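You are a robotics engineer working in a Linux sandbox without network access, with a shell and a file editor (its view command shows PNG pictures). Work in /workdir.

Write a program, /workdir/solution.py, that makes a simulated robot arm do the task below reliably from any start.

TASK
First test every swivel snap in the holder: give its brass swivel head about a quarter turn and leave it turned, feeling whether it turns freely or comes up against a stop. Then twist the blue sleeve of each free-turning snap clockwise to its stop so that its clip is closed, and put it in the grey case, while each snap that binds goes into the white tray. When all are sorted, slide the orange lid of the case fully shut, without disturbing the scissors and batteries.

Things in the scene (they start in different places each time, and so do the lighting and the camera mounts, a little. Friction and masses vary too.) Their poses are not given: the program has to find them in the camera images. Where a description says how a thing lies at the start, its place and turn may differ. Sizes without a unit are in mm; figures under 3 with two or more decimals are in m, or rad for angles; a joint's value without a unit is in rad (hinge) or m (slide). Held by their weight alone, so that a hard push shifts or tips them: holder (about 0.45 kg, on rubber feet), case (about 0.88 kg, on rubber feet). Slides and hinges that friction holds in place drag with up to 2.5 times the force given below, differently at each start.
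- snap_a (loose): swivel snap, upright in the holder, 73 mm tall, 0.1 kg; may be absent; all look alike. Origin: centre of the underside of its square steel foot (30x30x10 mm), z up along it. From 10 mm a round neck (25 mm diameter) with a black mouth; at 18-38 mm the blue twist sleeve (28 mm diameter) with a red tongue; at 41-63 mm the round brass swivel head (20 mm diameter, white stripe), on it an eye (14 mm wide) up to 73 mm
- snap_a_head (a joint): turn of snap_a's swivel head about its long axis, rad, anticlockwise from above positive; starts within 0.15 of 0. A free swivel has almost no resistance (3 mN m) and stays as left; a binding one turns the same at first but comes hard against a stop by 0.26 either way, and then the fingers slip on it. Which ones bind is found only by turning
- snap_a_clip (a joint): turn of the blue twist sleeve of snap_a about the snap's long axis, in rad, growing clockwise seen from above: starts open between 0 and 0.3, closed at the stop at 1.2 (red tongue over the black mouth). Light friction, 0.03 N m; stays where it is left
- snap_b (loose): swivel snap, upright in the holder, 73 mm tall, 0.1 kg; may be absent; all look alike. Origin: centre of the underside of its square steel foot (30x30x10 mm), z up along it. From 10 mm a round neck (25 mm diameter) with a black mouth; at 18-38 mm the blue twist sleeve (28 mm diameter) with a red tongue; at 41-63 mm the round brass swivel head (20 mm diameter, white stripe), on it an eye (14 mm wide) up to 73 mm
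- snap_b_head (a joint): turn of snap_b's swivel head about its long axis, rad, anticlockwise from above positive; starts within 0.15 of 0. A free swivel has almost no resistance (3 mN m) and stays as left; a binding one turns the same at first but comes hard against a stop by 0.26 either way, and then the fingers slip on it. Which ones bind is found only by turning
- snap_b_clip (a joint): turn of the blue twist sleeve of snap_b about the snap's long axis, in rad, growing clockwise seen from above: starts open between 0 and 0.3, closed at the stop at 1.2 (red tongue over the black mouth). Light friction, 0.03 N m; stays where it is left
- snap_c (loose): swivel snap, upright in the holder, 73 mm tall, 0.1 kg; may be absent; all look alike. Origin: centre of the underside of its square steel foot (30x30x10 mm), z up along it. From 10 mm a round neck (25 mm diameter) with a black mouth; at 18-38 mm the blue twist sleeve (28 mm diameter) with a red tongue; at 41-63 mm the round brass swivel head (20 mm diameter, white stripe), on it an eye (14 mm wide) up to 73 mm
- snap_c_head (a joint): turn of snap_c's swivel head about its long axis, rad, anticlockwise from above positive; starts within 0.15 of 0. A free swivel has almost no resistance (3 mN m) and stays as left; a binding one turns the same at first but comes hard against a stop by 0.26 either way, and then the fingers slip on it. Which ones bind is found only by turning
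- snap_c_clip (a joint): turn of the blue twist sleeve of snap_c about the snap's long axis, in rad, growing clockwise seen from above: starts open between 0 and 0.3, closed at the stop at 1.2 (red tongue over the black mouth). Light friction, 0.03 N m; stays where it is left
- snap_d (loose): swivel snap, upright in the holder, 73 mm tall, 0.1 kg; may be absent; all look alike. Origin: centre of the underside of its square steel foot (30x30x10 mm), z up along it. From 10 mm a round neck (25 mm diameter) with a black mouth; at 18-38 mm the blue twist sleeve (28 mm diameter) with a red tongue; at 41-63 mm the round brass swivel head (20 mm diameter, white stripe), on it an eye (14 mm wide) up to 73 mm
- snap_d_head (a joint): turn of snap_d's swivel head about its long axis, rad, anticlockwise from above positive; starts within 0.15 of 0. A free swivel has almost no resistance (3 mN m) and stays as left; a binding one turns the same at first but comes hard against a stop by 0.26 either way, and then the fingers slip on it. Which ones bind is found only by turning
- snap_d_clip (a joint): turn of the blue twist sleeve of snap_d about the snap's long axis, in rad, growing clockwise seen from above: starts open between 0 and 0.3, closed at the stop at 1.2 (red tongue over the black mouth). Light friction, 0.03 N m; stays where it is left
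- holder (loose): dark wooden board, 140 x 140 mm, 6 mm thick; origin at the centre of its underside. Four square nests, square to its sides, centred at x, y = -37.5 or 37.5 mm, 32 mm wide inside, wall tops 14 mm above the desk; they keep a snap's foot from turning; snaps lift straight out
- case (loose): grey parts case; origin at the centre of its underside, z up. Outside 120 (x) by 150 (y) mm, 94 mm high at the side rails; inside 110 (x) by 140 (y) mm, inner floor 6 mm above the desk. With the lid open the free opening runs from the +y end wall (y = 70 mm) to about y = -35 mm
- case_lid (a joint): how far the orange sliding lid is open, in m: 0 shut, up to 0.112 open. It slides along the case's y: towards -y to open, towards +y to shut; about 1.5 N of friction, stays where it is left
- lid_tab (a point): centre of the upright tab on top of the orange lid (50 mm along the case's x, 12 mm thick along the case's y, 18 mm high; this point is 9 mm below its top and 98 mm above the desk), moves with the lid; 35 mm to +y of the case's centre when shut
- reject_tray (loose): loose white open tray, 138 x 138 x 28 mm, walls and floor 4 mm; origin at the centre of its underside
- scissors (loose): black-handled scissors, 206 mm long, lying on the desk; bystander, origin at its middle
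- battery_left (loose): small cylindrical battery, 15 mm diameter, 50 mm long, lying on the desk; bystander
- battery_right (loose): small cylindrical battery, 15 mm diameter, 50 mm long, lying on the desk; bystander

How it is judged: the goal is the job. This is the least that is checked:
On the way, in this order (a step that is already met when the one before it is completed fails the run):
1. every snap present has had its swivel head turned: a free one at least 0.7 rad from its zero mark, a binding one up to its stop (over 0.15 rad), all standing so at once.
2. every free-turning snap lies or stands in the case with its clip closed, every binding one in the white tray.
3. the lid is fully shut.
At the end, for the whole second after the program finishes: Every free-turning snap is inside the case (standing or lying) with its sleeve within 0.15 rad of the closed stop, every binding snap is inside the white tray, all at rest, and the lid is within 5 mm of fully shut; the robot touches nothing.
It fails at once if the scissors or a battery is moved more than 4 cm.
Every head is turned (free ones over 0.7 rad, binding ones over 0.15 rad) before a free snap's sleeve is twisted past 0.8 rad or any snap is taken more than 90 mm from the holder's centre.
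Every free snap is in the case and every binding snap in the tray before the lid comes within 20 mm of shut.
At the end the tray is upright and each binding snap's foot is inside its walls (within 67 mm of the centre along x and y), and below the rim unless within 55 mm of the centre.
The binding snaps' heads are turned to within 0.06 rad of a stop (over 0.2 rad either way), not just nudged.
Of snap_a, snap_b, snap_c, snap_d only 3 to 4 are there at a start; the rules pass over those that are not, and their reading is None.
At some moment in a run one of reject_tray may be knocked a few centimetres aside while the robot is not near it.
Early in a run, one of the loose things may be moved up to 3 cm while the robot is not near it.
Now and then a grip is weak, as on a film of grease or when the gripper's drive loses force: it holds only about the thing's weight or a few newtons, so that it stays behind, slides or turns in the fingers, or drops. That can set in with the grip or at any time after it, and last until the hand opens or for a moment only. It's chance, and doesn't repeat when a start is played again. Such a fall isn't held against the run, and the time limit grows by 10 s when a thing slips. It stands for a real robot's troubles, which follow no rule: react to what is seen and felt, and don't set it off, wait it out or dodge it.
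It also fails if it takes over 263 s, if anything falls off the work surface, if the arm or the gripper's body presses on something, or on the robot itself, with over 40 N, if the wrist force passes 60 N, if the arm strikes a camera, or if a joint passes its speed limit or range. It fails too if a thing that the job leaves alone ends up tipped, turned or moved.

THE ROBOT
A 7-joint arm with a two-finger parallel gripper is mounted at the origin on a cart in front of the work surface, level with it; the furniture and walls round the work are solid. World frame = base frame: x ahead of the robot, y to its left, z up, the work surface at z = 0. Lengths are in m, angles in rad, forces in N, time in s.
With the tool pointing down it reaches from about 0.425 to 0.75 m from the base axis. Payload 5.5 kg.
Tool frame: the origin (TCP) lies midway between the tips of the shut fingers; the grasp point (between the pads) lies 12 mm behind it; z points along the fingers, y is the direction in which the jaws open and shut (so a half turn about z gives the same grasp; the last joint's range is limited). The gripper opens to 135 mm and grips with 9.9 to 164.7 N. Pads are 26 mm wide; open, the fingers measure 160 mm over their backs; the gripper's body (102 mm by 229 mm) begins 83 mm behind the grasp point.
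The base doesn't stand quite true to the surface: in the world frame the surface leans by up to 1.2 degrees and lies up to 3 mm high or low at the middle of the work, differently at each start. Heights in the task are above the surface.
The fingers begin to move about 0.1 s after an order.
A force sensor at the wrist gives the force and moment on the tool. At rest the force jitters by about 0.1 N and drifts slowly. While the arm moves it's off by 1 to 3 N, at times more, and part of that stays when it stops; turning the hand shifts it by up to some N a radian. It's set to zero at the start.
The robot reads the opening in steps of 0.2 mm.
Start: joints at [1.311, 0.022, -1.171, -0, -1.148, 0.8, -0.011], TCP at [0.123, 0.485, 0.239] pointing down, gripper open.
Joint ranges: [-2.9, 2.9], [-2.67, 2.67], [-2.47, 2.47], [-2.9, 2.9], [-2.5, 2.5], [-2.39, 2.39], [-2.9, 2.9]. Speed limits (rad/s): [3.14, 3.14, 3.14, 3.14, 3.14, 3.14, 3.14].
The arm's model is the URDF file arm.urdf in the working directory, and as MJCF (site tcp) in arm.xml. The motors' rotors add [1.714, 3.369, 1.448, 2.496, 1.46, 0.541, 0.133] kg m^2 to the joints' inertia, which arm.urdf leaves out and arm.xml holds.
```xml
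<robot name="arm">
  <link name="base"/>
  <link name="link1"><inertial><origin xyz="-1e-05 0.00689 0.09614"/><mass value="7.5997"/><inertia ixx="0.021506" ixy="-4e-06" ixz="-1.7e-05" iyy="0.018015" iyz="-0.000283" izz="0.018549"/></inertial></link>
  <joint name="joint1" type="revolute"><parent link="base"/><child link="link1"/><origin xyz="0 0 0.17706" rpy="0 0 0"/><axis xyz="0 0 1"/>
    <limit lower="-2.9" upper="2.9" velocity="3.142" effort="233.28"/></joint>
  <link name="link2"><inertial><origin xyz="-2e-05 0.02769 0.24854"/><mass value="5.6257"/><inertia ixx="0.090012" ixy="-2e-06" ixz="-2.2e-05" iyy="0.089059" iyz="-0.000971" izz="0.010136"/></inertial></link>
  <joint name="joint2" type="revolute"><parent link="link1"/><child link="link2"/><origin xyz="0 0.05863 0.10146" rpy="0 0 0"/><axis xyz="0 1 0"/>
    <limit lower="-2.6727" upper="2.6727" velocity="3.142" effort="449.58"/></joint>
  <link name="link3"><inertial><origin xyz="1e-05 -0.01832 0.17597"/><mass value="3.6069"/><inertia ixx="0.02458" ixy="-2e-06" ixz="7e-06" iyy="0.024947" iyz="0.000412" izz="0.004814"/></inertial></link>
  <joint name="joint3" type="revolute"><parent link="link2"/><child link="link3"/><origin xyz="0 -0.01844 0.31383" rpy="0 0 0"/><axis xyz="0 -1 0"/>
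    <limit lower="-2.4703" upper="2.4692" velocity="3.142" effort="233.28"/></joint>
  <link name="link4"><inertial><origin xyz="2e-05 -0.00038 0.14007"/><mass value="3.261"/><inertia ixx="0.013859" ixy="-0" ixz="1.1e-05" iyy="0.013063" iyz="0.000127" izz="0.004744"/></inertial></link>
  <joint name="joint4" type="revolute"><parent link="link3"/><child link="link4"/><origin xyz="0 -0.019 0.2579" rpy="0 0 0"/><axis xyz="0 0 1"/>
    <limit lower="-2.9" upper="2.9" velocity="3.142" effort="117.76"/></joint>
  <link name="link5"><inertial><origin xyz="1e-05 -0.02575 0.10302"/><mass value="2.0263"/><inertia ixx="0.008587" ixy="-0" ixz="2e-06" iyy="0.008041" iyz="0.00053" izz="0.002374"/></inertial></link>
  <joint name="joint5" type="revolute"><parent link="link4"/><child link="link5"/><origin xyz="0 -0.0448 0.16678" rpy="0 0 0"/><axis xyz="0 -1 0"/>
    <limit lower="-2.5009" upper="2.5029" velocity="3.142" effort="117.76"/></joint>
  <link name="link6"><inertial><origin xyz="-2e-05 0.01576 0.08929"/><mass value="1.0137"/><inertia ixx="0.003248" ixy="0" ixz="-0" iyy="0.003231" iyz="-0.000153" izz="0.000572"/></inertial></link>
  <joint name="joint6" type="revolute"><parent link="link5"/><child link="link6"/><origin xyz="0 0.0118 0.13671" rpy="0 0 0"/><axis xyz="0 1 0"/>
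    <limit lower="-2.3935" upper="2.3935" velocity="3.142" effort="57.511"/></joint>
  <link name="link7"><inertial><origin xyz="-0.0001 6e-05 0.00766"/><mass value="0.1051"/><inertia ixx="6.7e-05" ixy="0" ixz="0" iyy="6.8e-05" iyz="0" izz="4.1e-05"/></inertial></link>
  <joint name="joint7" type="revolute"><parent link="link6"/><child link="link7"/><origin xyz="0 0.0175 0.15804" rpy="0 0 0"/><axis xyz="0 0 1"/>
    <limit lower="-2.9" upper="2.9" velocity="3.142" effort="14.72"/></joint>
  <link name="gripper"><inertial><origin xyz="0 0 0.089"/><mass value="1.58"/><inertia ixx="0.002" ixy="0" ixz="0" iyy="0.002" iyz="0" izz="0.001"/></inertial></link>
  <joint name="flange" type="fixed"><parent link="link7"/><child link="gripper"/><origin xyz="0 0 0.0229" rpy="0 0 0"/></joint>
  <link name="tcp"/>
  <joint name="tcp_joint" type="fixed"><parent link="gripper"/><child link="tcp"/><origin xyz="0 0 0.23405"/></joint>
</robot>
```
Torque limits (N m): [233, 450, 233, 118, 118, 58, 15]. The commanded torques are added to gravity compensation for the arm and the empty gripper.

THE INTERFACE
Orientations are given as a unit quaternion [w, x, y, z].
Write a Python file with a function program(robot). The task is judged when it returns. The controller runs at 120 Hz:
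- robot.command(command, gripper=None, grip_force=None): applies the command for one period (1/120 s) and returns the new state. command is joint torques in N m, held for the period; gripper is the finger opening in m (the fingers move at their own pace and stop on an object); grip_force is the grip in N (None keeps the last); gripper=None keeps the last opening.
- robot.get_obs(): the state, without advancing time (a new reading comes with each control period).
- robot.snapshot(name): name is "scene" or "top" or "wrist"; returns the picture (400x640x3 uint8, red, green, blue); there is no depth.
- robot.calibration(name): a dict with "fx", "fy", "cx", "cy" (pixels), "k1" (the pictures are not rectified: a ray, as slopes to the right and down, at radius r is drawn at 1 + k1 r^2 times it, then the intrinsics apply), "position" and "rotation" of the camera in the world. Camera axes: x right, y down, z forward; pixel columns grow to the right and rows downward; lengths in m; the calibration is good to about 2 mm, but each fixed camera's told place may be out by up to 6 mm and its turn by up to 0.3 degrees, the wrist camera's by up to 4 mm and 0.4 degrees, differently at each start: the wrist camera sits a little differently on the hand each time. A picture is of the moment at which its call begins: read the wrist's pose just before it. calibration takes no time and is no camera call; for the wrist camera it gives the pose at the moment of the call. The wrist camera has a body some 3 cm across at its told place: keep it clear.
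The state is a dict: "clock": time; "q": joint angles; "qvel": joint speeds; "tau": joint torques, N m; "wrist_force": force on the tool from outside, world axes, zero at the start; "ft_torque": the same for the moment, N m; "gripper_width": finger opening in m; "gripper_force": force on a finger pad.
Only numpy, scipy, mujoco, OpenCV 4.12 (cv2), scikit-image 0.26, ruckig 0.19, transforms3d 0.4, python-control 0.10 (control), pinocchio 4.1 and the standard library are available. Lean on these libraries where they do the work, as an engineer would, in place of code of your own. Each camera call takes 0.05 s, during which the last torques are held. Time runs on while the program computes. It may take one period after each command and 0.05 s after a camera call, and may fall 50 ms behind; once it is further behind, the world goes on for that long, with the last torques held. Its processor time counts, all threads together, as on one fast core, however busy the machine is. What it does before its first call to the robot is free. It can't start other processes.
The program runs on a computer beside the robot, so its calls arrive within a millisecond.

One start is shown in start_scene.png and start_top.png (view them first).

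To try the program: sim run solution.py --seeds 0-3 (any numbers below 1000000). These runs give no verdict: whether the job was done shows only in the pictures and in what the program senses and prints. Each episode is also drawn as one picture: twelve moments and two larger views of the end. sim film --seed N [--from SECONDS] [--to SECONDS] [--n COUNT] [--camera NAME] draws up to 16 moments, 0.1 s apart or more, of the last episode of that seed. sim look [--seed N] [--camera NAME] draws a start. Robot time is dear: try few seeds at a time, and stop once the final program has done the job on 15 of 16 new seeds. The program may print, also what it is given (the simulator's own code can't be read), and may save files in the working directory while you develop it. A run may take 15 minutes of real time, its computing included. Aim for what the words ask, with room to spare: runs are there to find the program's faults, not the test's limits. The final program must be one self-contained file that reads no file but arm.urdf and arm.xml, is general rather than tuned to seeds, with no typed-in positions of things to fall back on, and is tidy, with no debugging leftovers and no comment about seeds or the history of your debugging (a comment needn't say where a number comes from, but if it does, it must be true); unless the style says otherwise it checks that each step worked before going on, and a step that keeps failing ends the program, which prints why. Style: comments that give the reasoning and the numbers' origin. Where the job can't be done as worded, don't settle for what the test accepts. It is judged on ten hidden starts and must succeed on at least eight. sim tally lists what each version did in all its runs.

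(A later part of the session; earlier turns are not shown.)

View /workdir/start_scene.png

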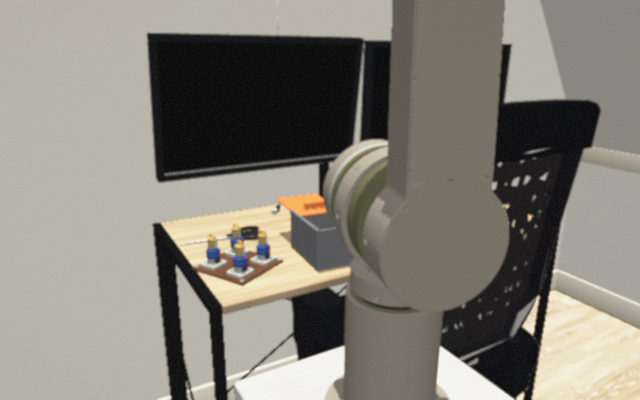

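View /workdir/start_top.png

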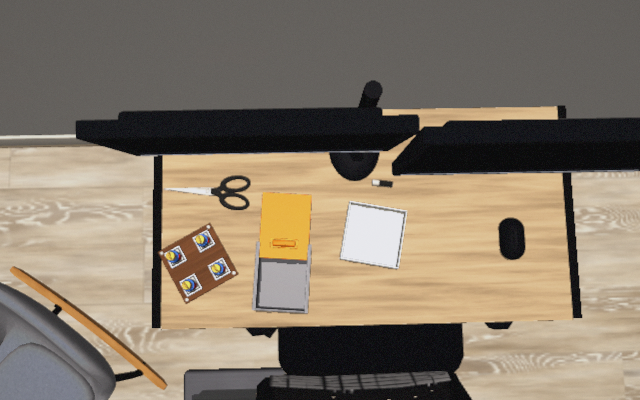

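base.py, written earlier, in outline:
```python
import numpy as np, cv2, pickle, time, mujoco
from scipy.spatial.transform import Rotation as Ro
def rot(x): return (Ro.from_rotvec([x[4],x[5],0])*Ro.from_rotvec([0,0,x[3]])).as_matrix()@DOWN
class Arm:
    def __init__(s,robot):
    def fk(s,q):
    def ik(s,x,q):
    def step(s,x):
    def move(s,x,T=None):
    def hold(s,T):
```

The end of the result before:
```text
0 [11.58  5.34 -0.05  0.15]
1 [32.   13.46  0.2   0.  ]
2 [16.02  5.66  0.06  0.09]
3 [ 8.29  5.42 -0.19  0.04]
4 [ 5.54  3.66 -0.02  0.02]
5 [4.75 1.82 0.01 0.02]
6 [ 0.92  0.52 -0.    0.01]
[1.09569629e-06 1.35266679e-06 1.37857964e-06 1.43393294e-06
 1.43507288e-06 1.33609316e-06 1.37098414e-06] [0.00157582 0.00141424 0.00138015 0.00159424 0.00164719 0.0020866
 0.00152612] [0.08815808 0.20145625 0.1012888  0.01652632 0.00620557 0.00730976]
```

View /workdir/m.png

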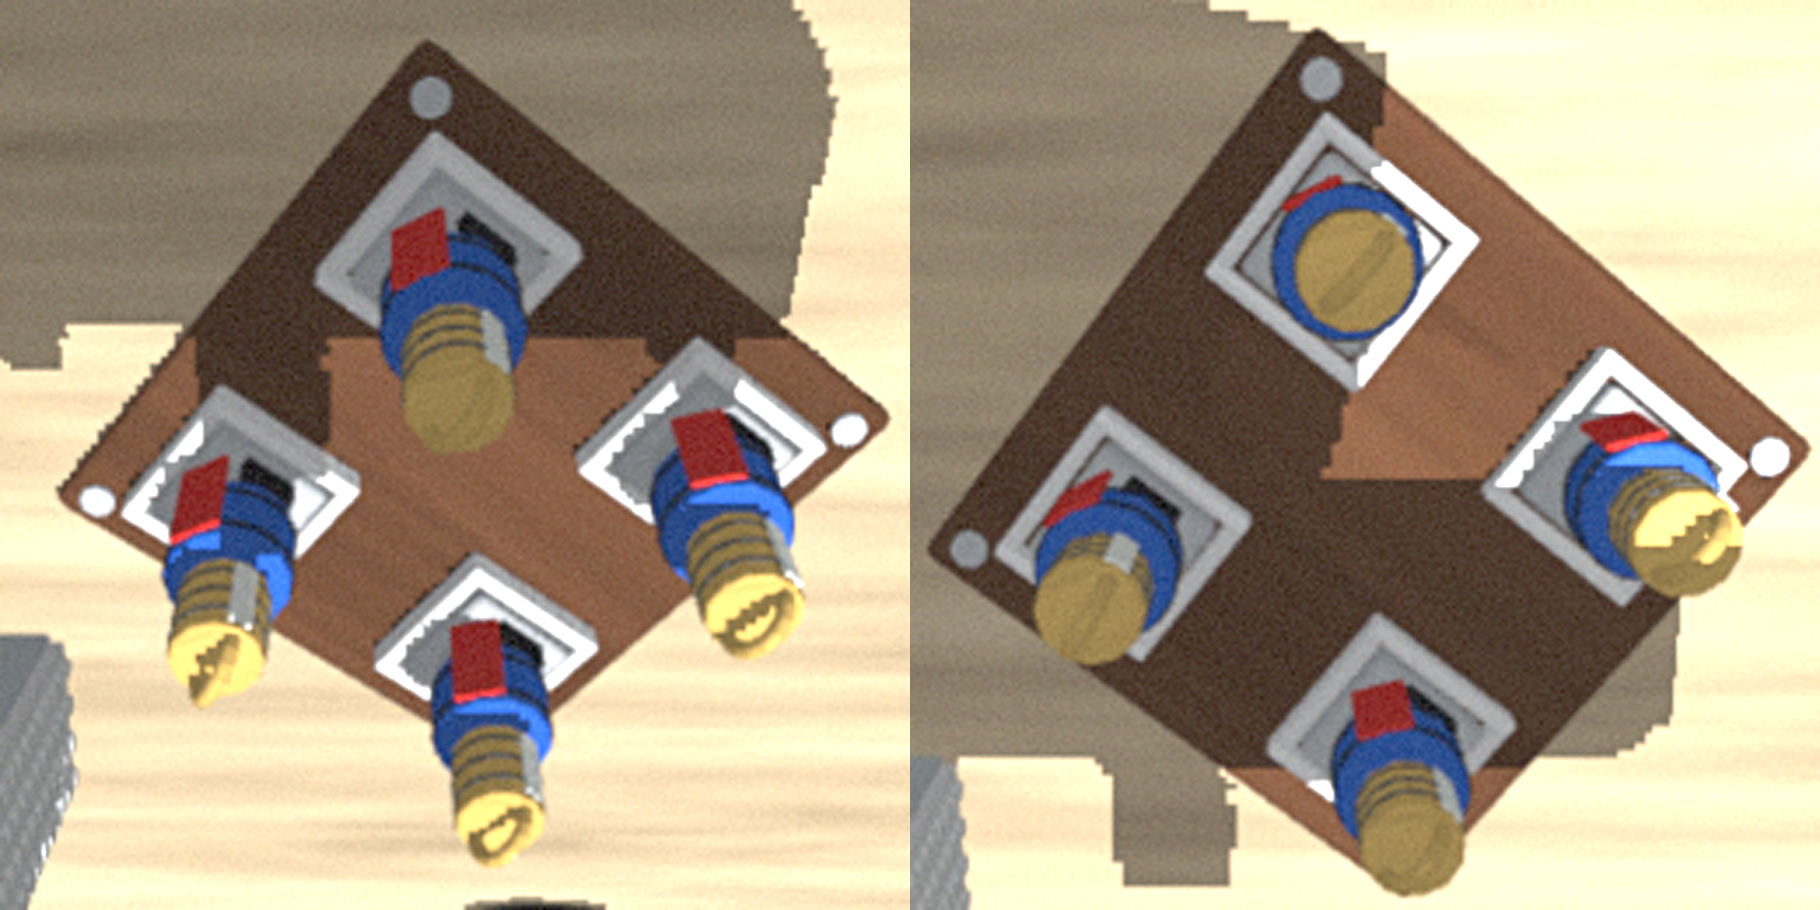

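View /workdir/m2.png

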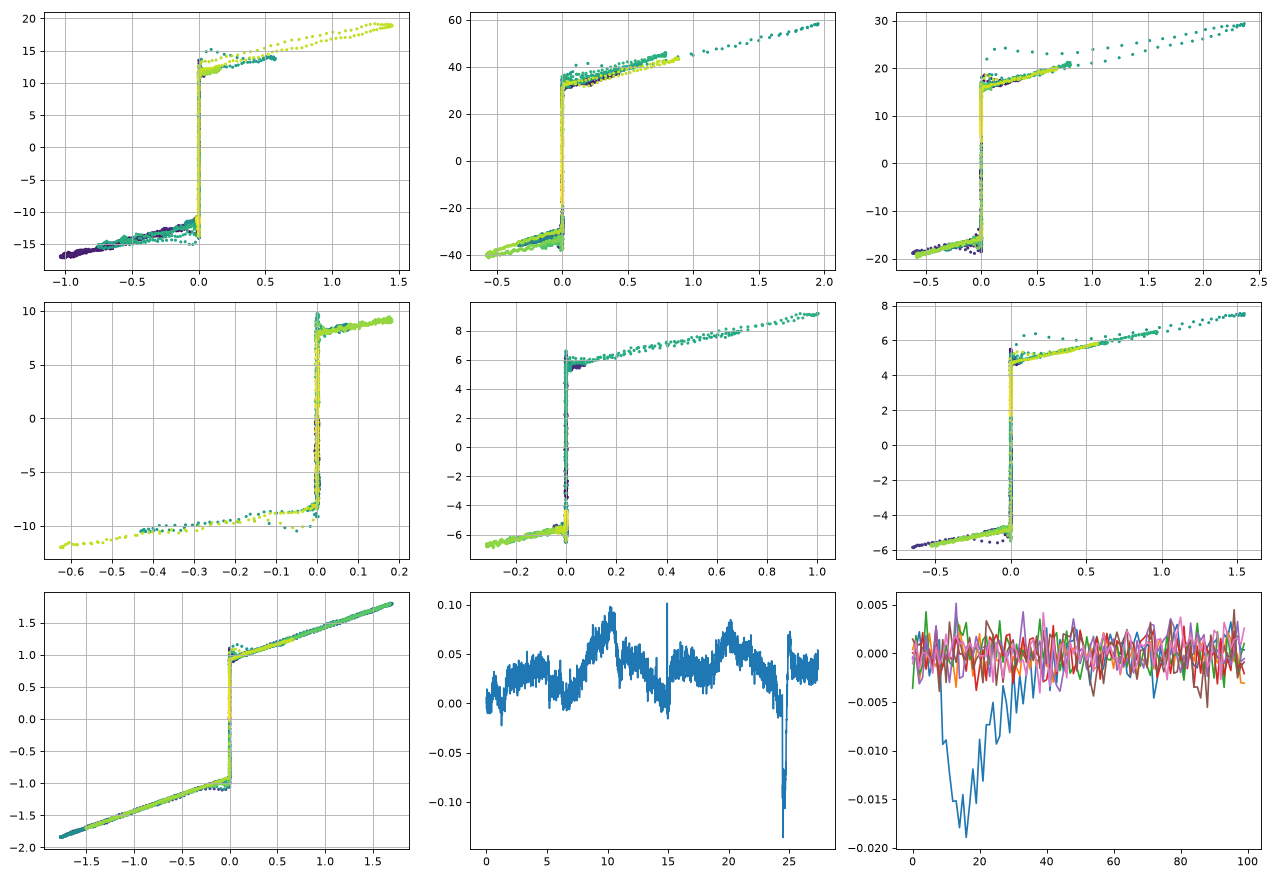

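```bash
cd /workdir; cat > g.py <<'E'
from base import *
from scipy.optimize import least_squares
np.set_printoptions(precision=4,suppress=True,linewidth=200)
S,L=pickle.load(open('d/p1.pkl','rb'))
def cam(s,dl=np.zeros(6)):
    c=s['c'];R=Ro.from_quat(c['rotation'],scalar_first=True).as_matrix()
    return c['position']+s['T'][1]@dl[:3], R@Ro.from_rotvec(dl[3:6]).as_matrix()
def proj(s,P,dl=np.zeros(6)):
    p,R=cam(s,dl);c=s['c'];X=(np.atleast_2d(P)-p)@R;u=X[:,:2]/X[:,2:];u=u*(1+c['k1']*(u*u).sum(1,keepdims=True))
    return u*c['fx']*(1+(dl[6] if len(dl)>6 else 0))+[c['cx'],c['cy']]
def ray(s,uv,dl=np.zeros(6)):
    c=s['c'];d=(np.array(uv,float)-[c['cx'],c['cy']])/c['fx'];u=d.copy()
    for i in range(5):u=d/(1+c['k1']*u@u)
    p,R=cam(s,dl);return p,R@np.r_[u,1]
def hit(s,uv,z,dl=np.zeros(6)):
    p,r=ray(s,uv,dl);return p+r*(z-p[2])/r[2]
def chroma(im):
    l=np.log(cv2.GaussianBlur(im.astype(np.float32),(0,0),.7)+4);return l[...,0]-l[...,1],l[...,1]-l[...,2]
if __name__=='__main__':
    P0=np.array([hit(S[1],uv,.006) for uv in [(330,52),(432,139),(348,238),(249,160)]]);print(P0)
    obs=[]
    for i in [1,2,3,4,5,6,7,8,13,14]:
        a,b=chroma(S[i]['im']);n,lab,st,ce=cv2.connectedComponentsWithStats((a<.25).astype(np.uint8))
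        for k,uv in enumerate(proj(S[i],P0)):
            d=np.linalg.norm(ce-uv,axis=1)+1e3*((st[:,4]<20)|(st[:,4]>300));j=d.argmin()
            if d[j]<14: obs.append((i,k,ce[j]))
    print(len(obs))
    for nf in (6,7):
        f=lambda x:np.concatenate([proj(S[i],x[3*k:3*k+3],x[12:])[0]-uv for i,k,uv in obs])
        r=least_squares(f,np.r_[P0.ravel(),np.zeros(nf)],loss='soft_l1',f_scale=.3,x_scale=1e-3)
        P=r.x[:12].reshape(4,3);print(P,r.x[12:],np.abs(r.fun).mean(),np.abs(r.fun).max(),np.linalg.norm(P-np.roll(P,1,0),axis=1))
        print(np.sqrt(np.diag(np.linalg.inv(r.jac.T@r.jac)))*.2)
        if nf==6: pickle.dump((P,r.x[12:]),open('d/ba.pkl','wb'))
    f=np.vstack([np.hstack([cv2.applyColorMap(np.uint8(np.clip(c*128+100,0,255)),cv2.COLORMAP_TURBO) for c in chroma(S[i]['im'])]) for i in (2,8,9)]);cv2.imwrite('m.png',f)
    cv2.imwrite('m2.png',cv2.convertScaleAbs(np.vstack([cv2.resize(S[i]['im'],None,fx=2.5,fy=2.5,interpolation=cv2.INTER_CUBIC) for i in (8,13)])[...,::-1],alpha=1.6))
E
python3 g.py
```

View /workdir/m.png

View /workdir/m2.png

```text
[[ 0.4075 -0.1207  0.006 ]
 [ 0.4859 -0.0217  0.006 ]
 [ 0.5884 -0.0998  0.006 ]
 [ 0.5072 -0.1982  0.006 ]]
4
[[ 0.4075 -0.1207  0.006 ]
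 [ 0.4828 -0.0219  0.0065]
 [ 0.5824 -0.1     0.0057]
 [ 0.5038 -0.1999  0.0057]] [ 0.0036 -0.0007 -0.0001  0.0012 -0.0002 -0.    ] 4.991763251638304e-07 1.1342662986635332e-06 [0.1247 0.1242 0.1266 0.1271]
Traceback (most recent call last):
  File "/workdir/g.py", line 32, in <module>
    print(np.sqrt(np.diag(np.linalg.inv(r.jac.T@r.jac)))*.2)
                          ~~~~~~~~~~~~~^^^^^^^^^^^^^^^
numpy.linalg.LinAlgError: Singular matrix
```

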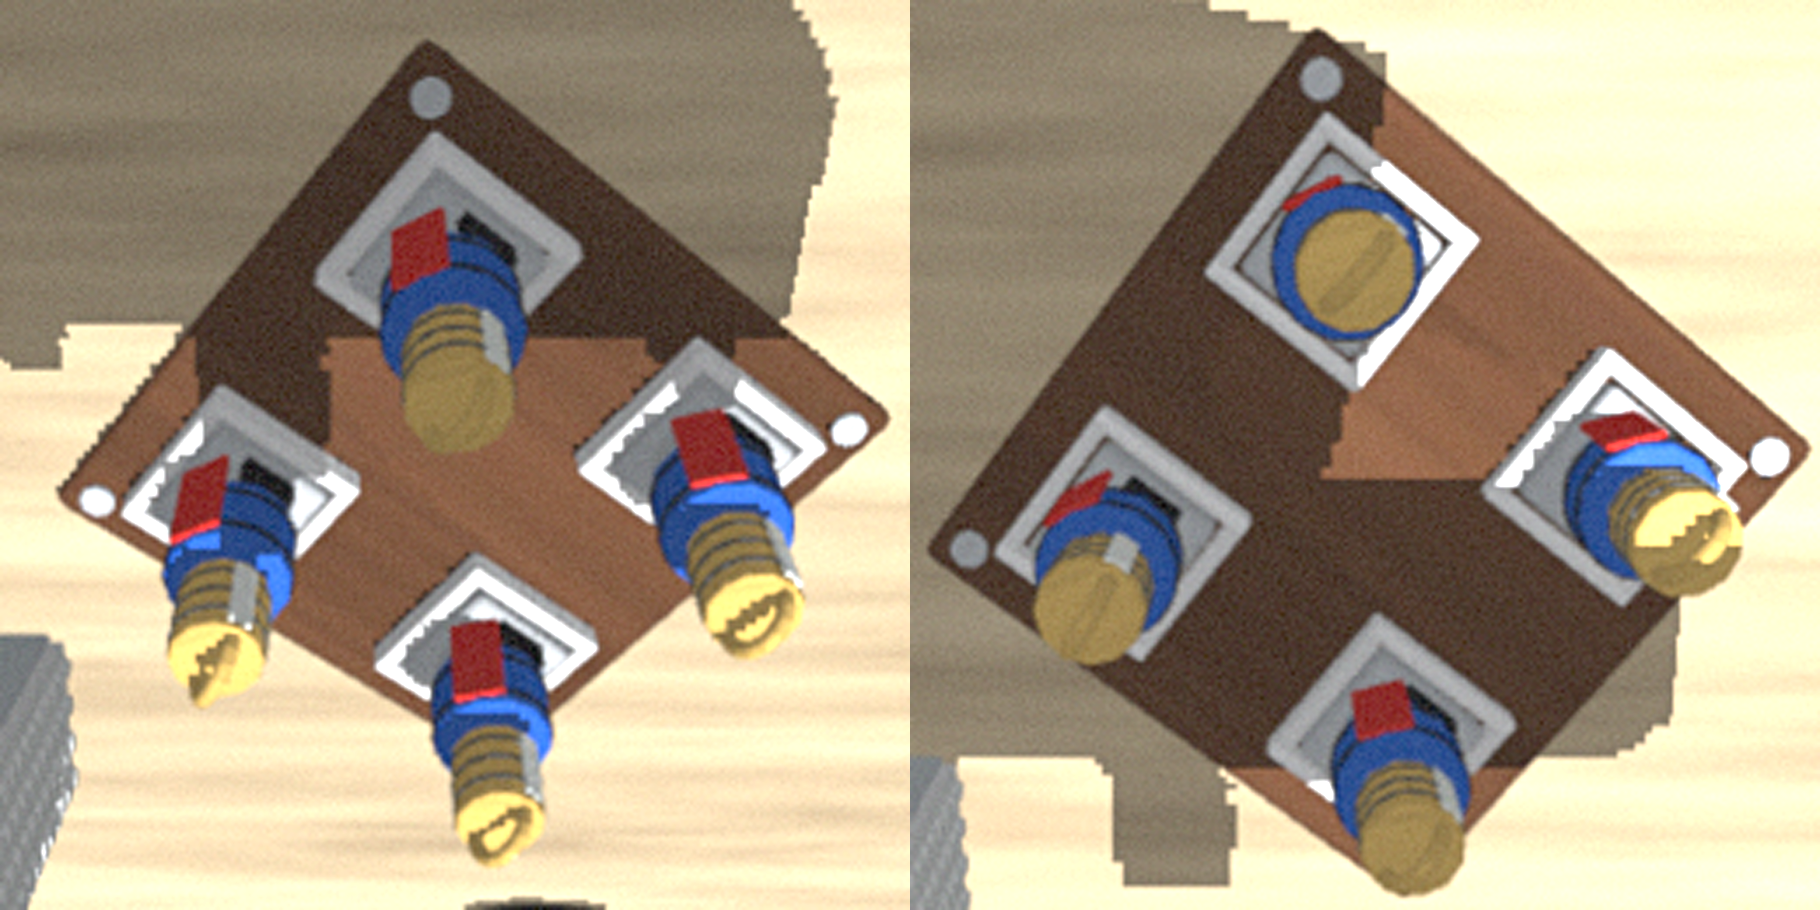

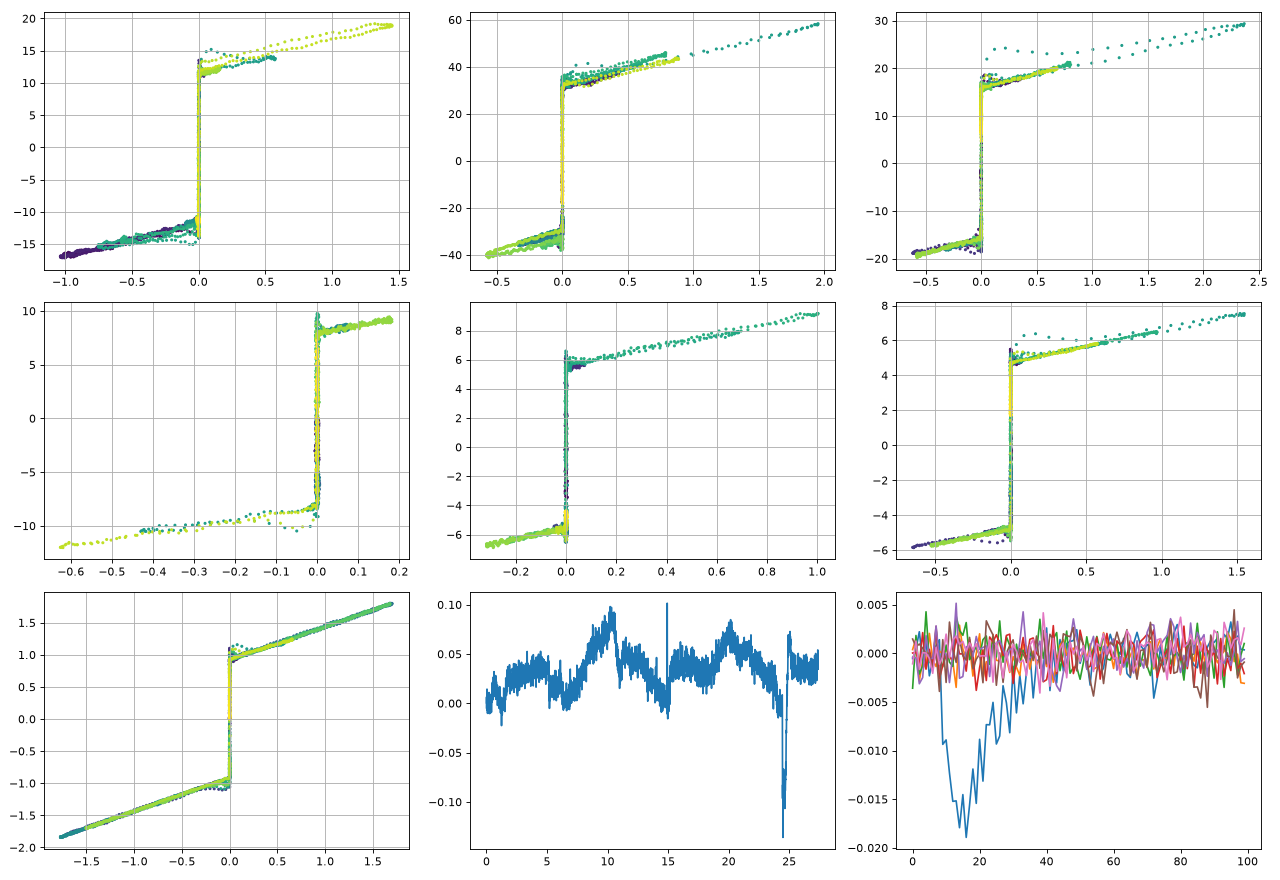

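```bash
cd /workdir; sed -i 's/(a<.25)/(a+b<.25)/' g.py; python3 g.py
```

View /workdir/m.png

View /workdir/m2.png

```text
[[ 0.4075 -0.1207  0.006 ]
 [ 0.4859 -0.0217  0.006 ]
 [ 0.5884 -0.0998  0.006 ]
 [ 0.5072 -0.1982  0.006 ]]
17
[[ 0.4066 -0.121   0.0116]
 [ 0.4833 -0.0241  0.0132]
 [ 0.5803 -0.1004  0.0151]
 [ 0.5042 -0.1977  0.0102]] [ 0.0008 -0.0018  0.0005  0.0027  0.0051  0.0038] 1.0544344144083961 13.210281360966405 [0.1242 0.1235 0.1234 0.1236]
[0.0002 0.0001 0.0006 0.0001 0.0002 0.0006 0.0002 0.0002 0.0011 0.0003 0.0002 0.0006 0.0006 0.0004 0.0007 0.0017 0.001  0.0008]
[[ 0.4062 -0.1209  0.0123]
 [ 0.4831 -0.0239  0.0141]
 [ 0.5805 -0.1009  0.0136]
 [ 0.5043 -0.198   0.0104]] [ 0.001  -0.0019 -0.0123  0.0117  0.0048  0.0041  0.0336] 1.0354940459333426 12.855362309542159 [0.1247 0.1238 0.1241 0.1235]
[0.0002 0.0001 0.0006 0.0002 0.0002 0.0007 0.0002 0.0002 0.0011 0.0003 0.0002 0.0006 0.0006 0.0004 0.0044 0.0034 0.0012 0.001  0.0113]
```

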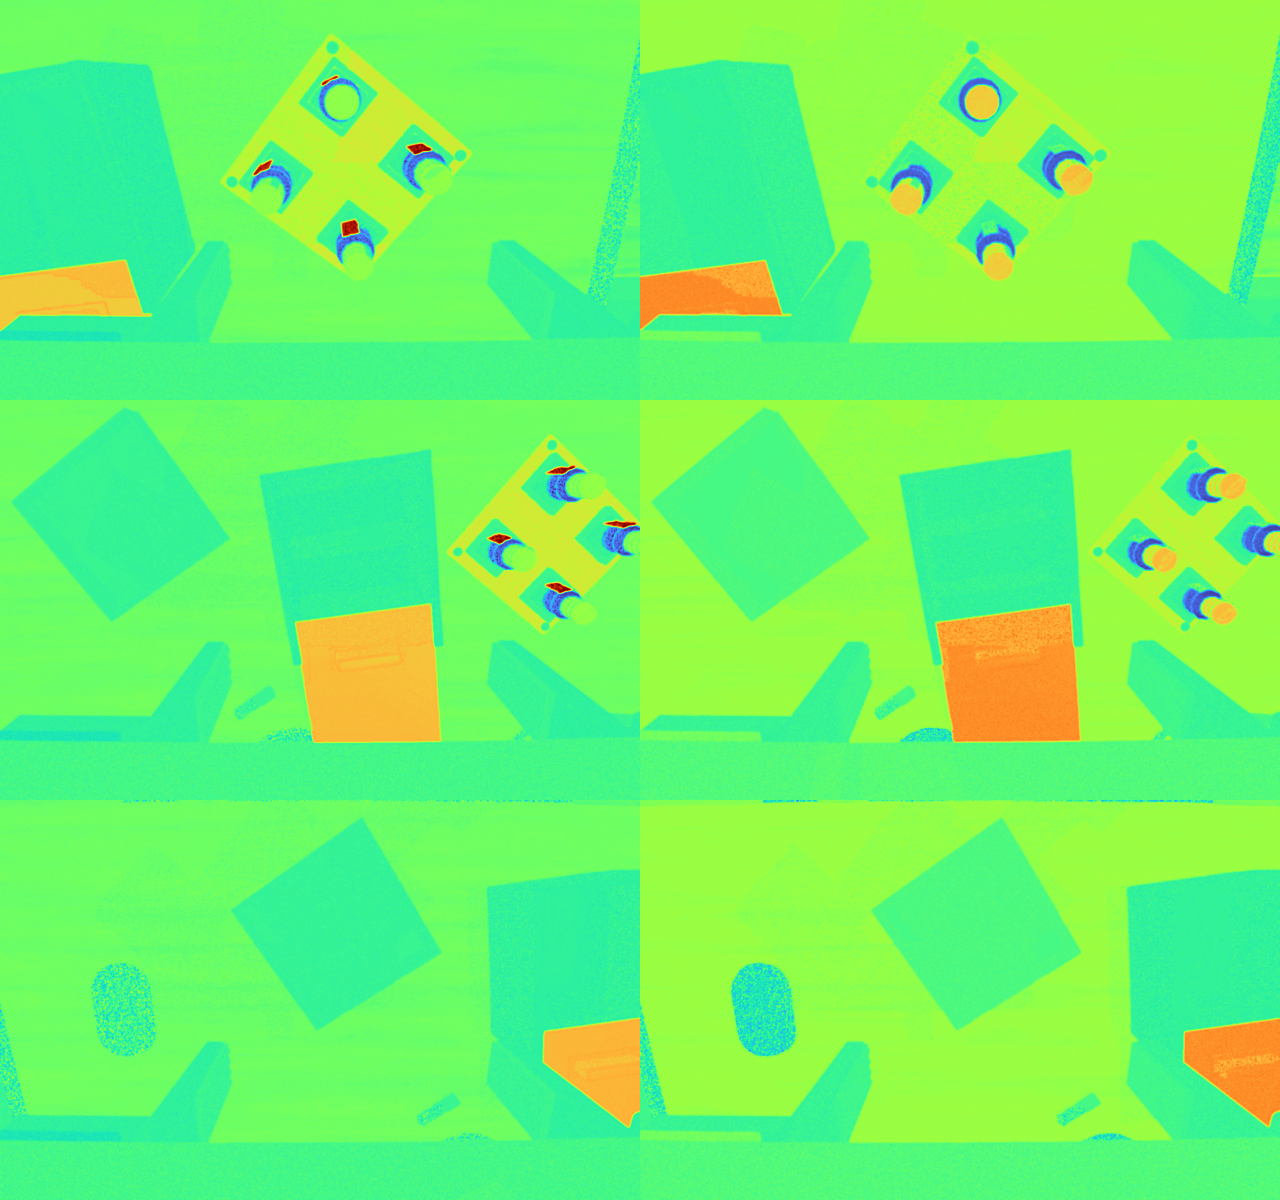

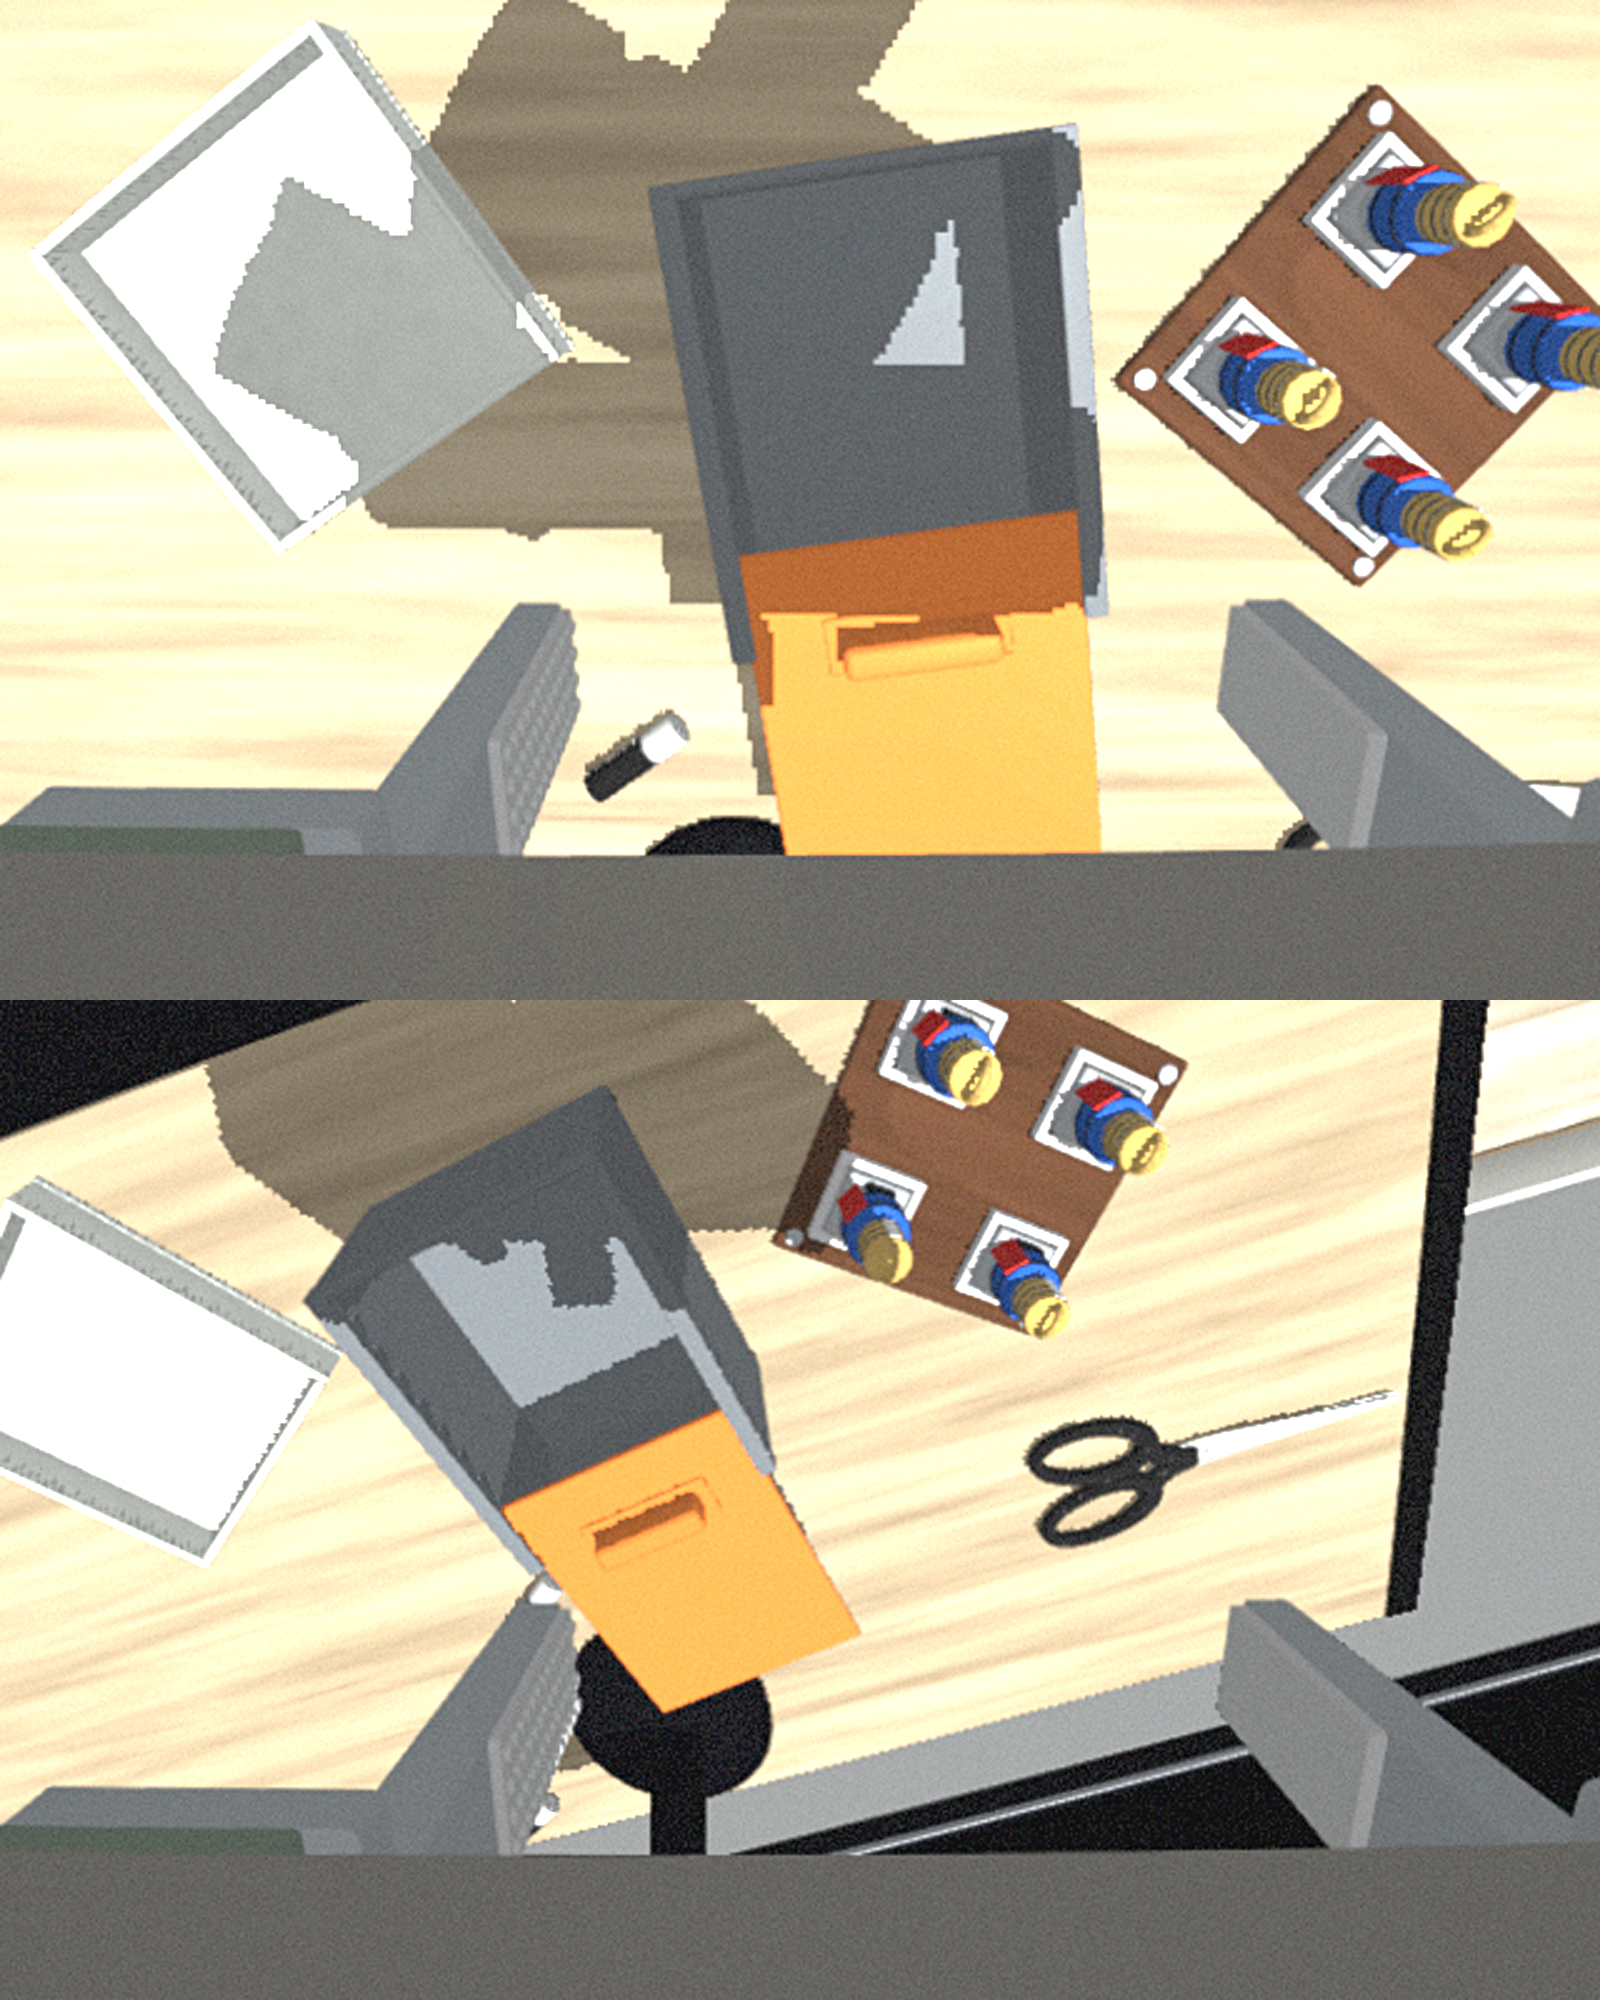

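```bash
cd /workdir; mkdir -p d/look; for s in $(seq 0 29); do for c in top scene; do f=$(sim look --seed $s --camera $c | awk '{print $2}'); mv $f d/look/${c}_$s.png; done; done; python3 - <<'E'
import cv2,numpy as np
rows=[]
for c,r in (('scene',50),('top',55)):
    t=[]
    for s in range(30):
        im=cv2.imread(f'd/look/{c}_{s}.png');f=im.astype(int)
        m=(f[...,0]>f[...,2]+60)&(f[...,0]>f[...,1]+30);y,x=np.nonzero(m)
        y,x=(int(y.mean()),int(x.mean())) if len(y) else (200,300)
        t.append(cv2.resize(cv2.getRectSubPix(im,(2*r,2*r),(x,y)),(200,200),interpolation=cv2.INTER_CUBIC))
    rows+=[np.hstack(t[i:i+10]) for i in (0,10,20)]
cv2.imwrite('m.png',np.vstack(rows))
t=[cv2.imread(f'd/look/top_{s}.png')[110:350,130:530] for s in range(8,28)]
cv2.imwrite('m2.png',np.vstack([np.hstack(t[i:i+4]) for i in range(0,20,4)]))
E
```

View /workdir/m.png

View /workdir/m2.png

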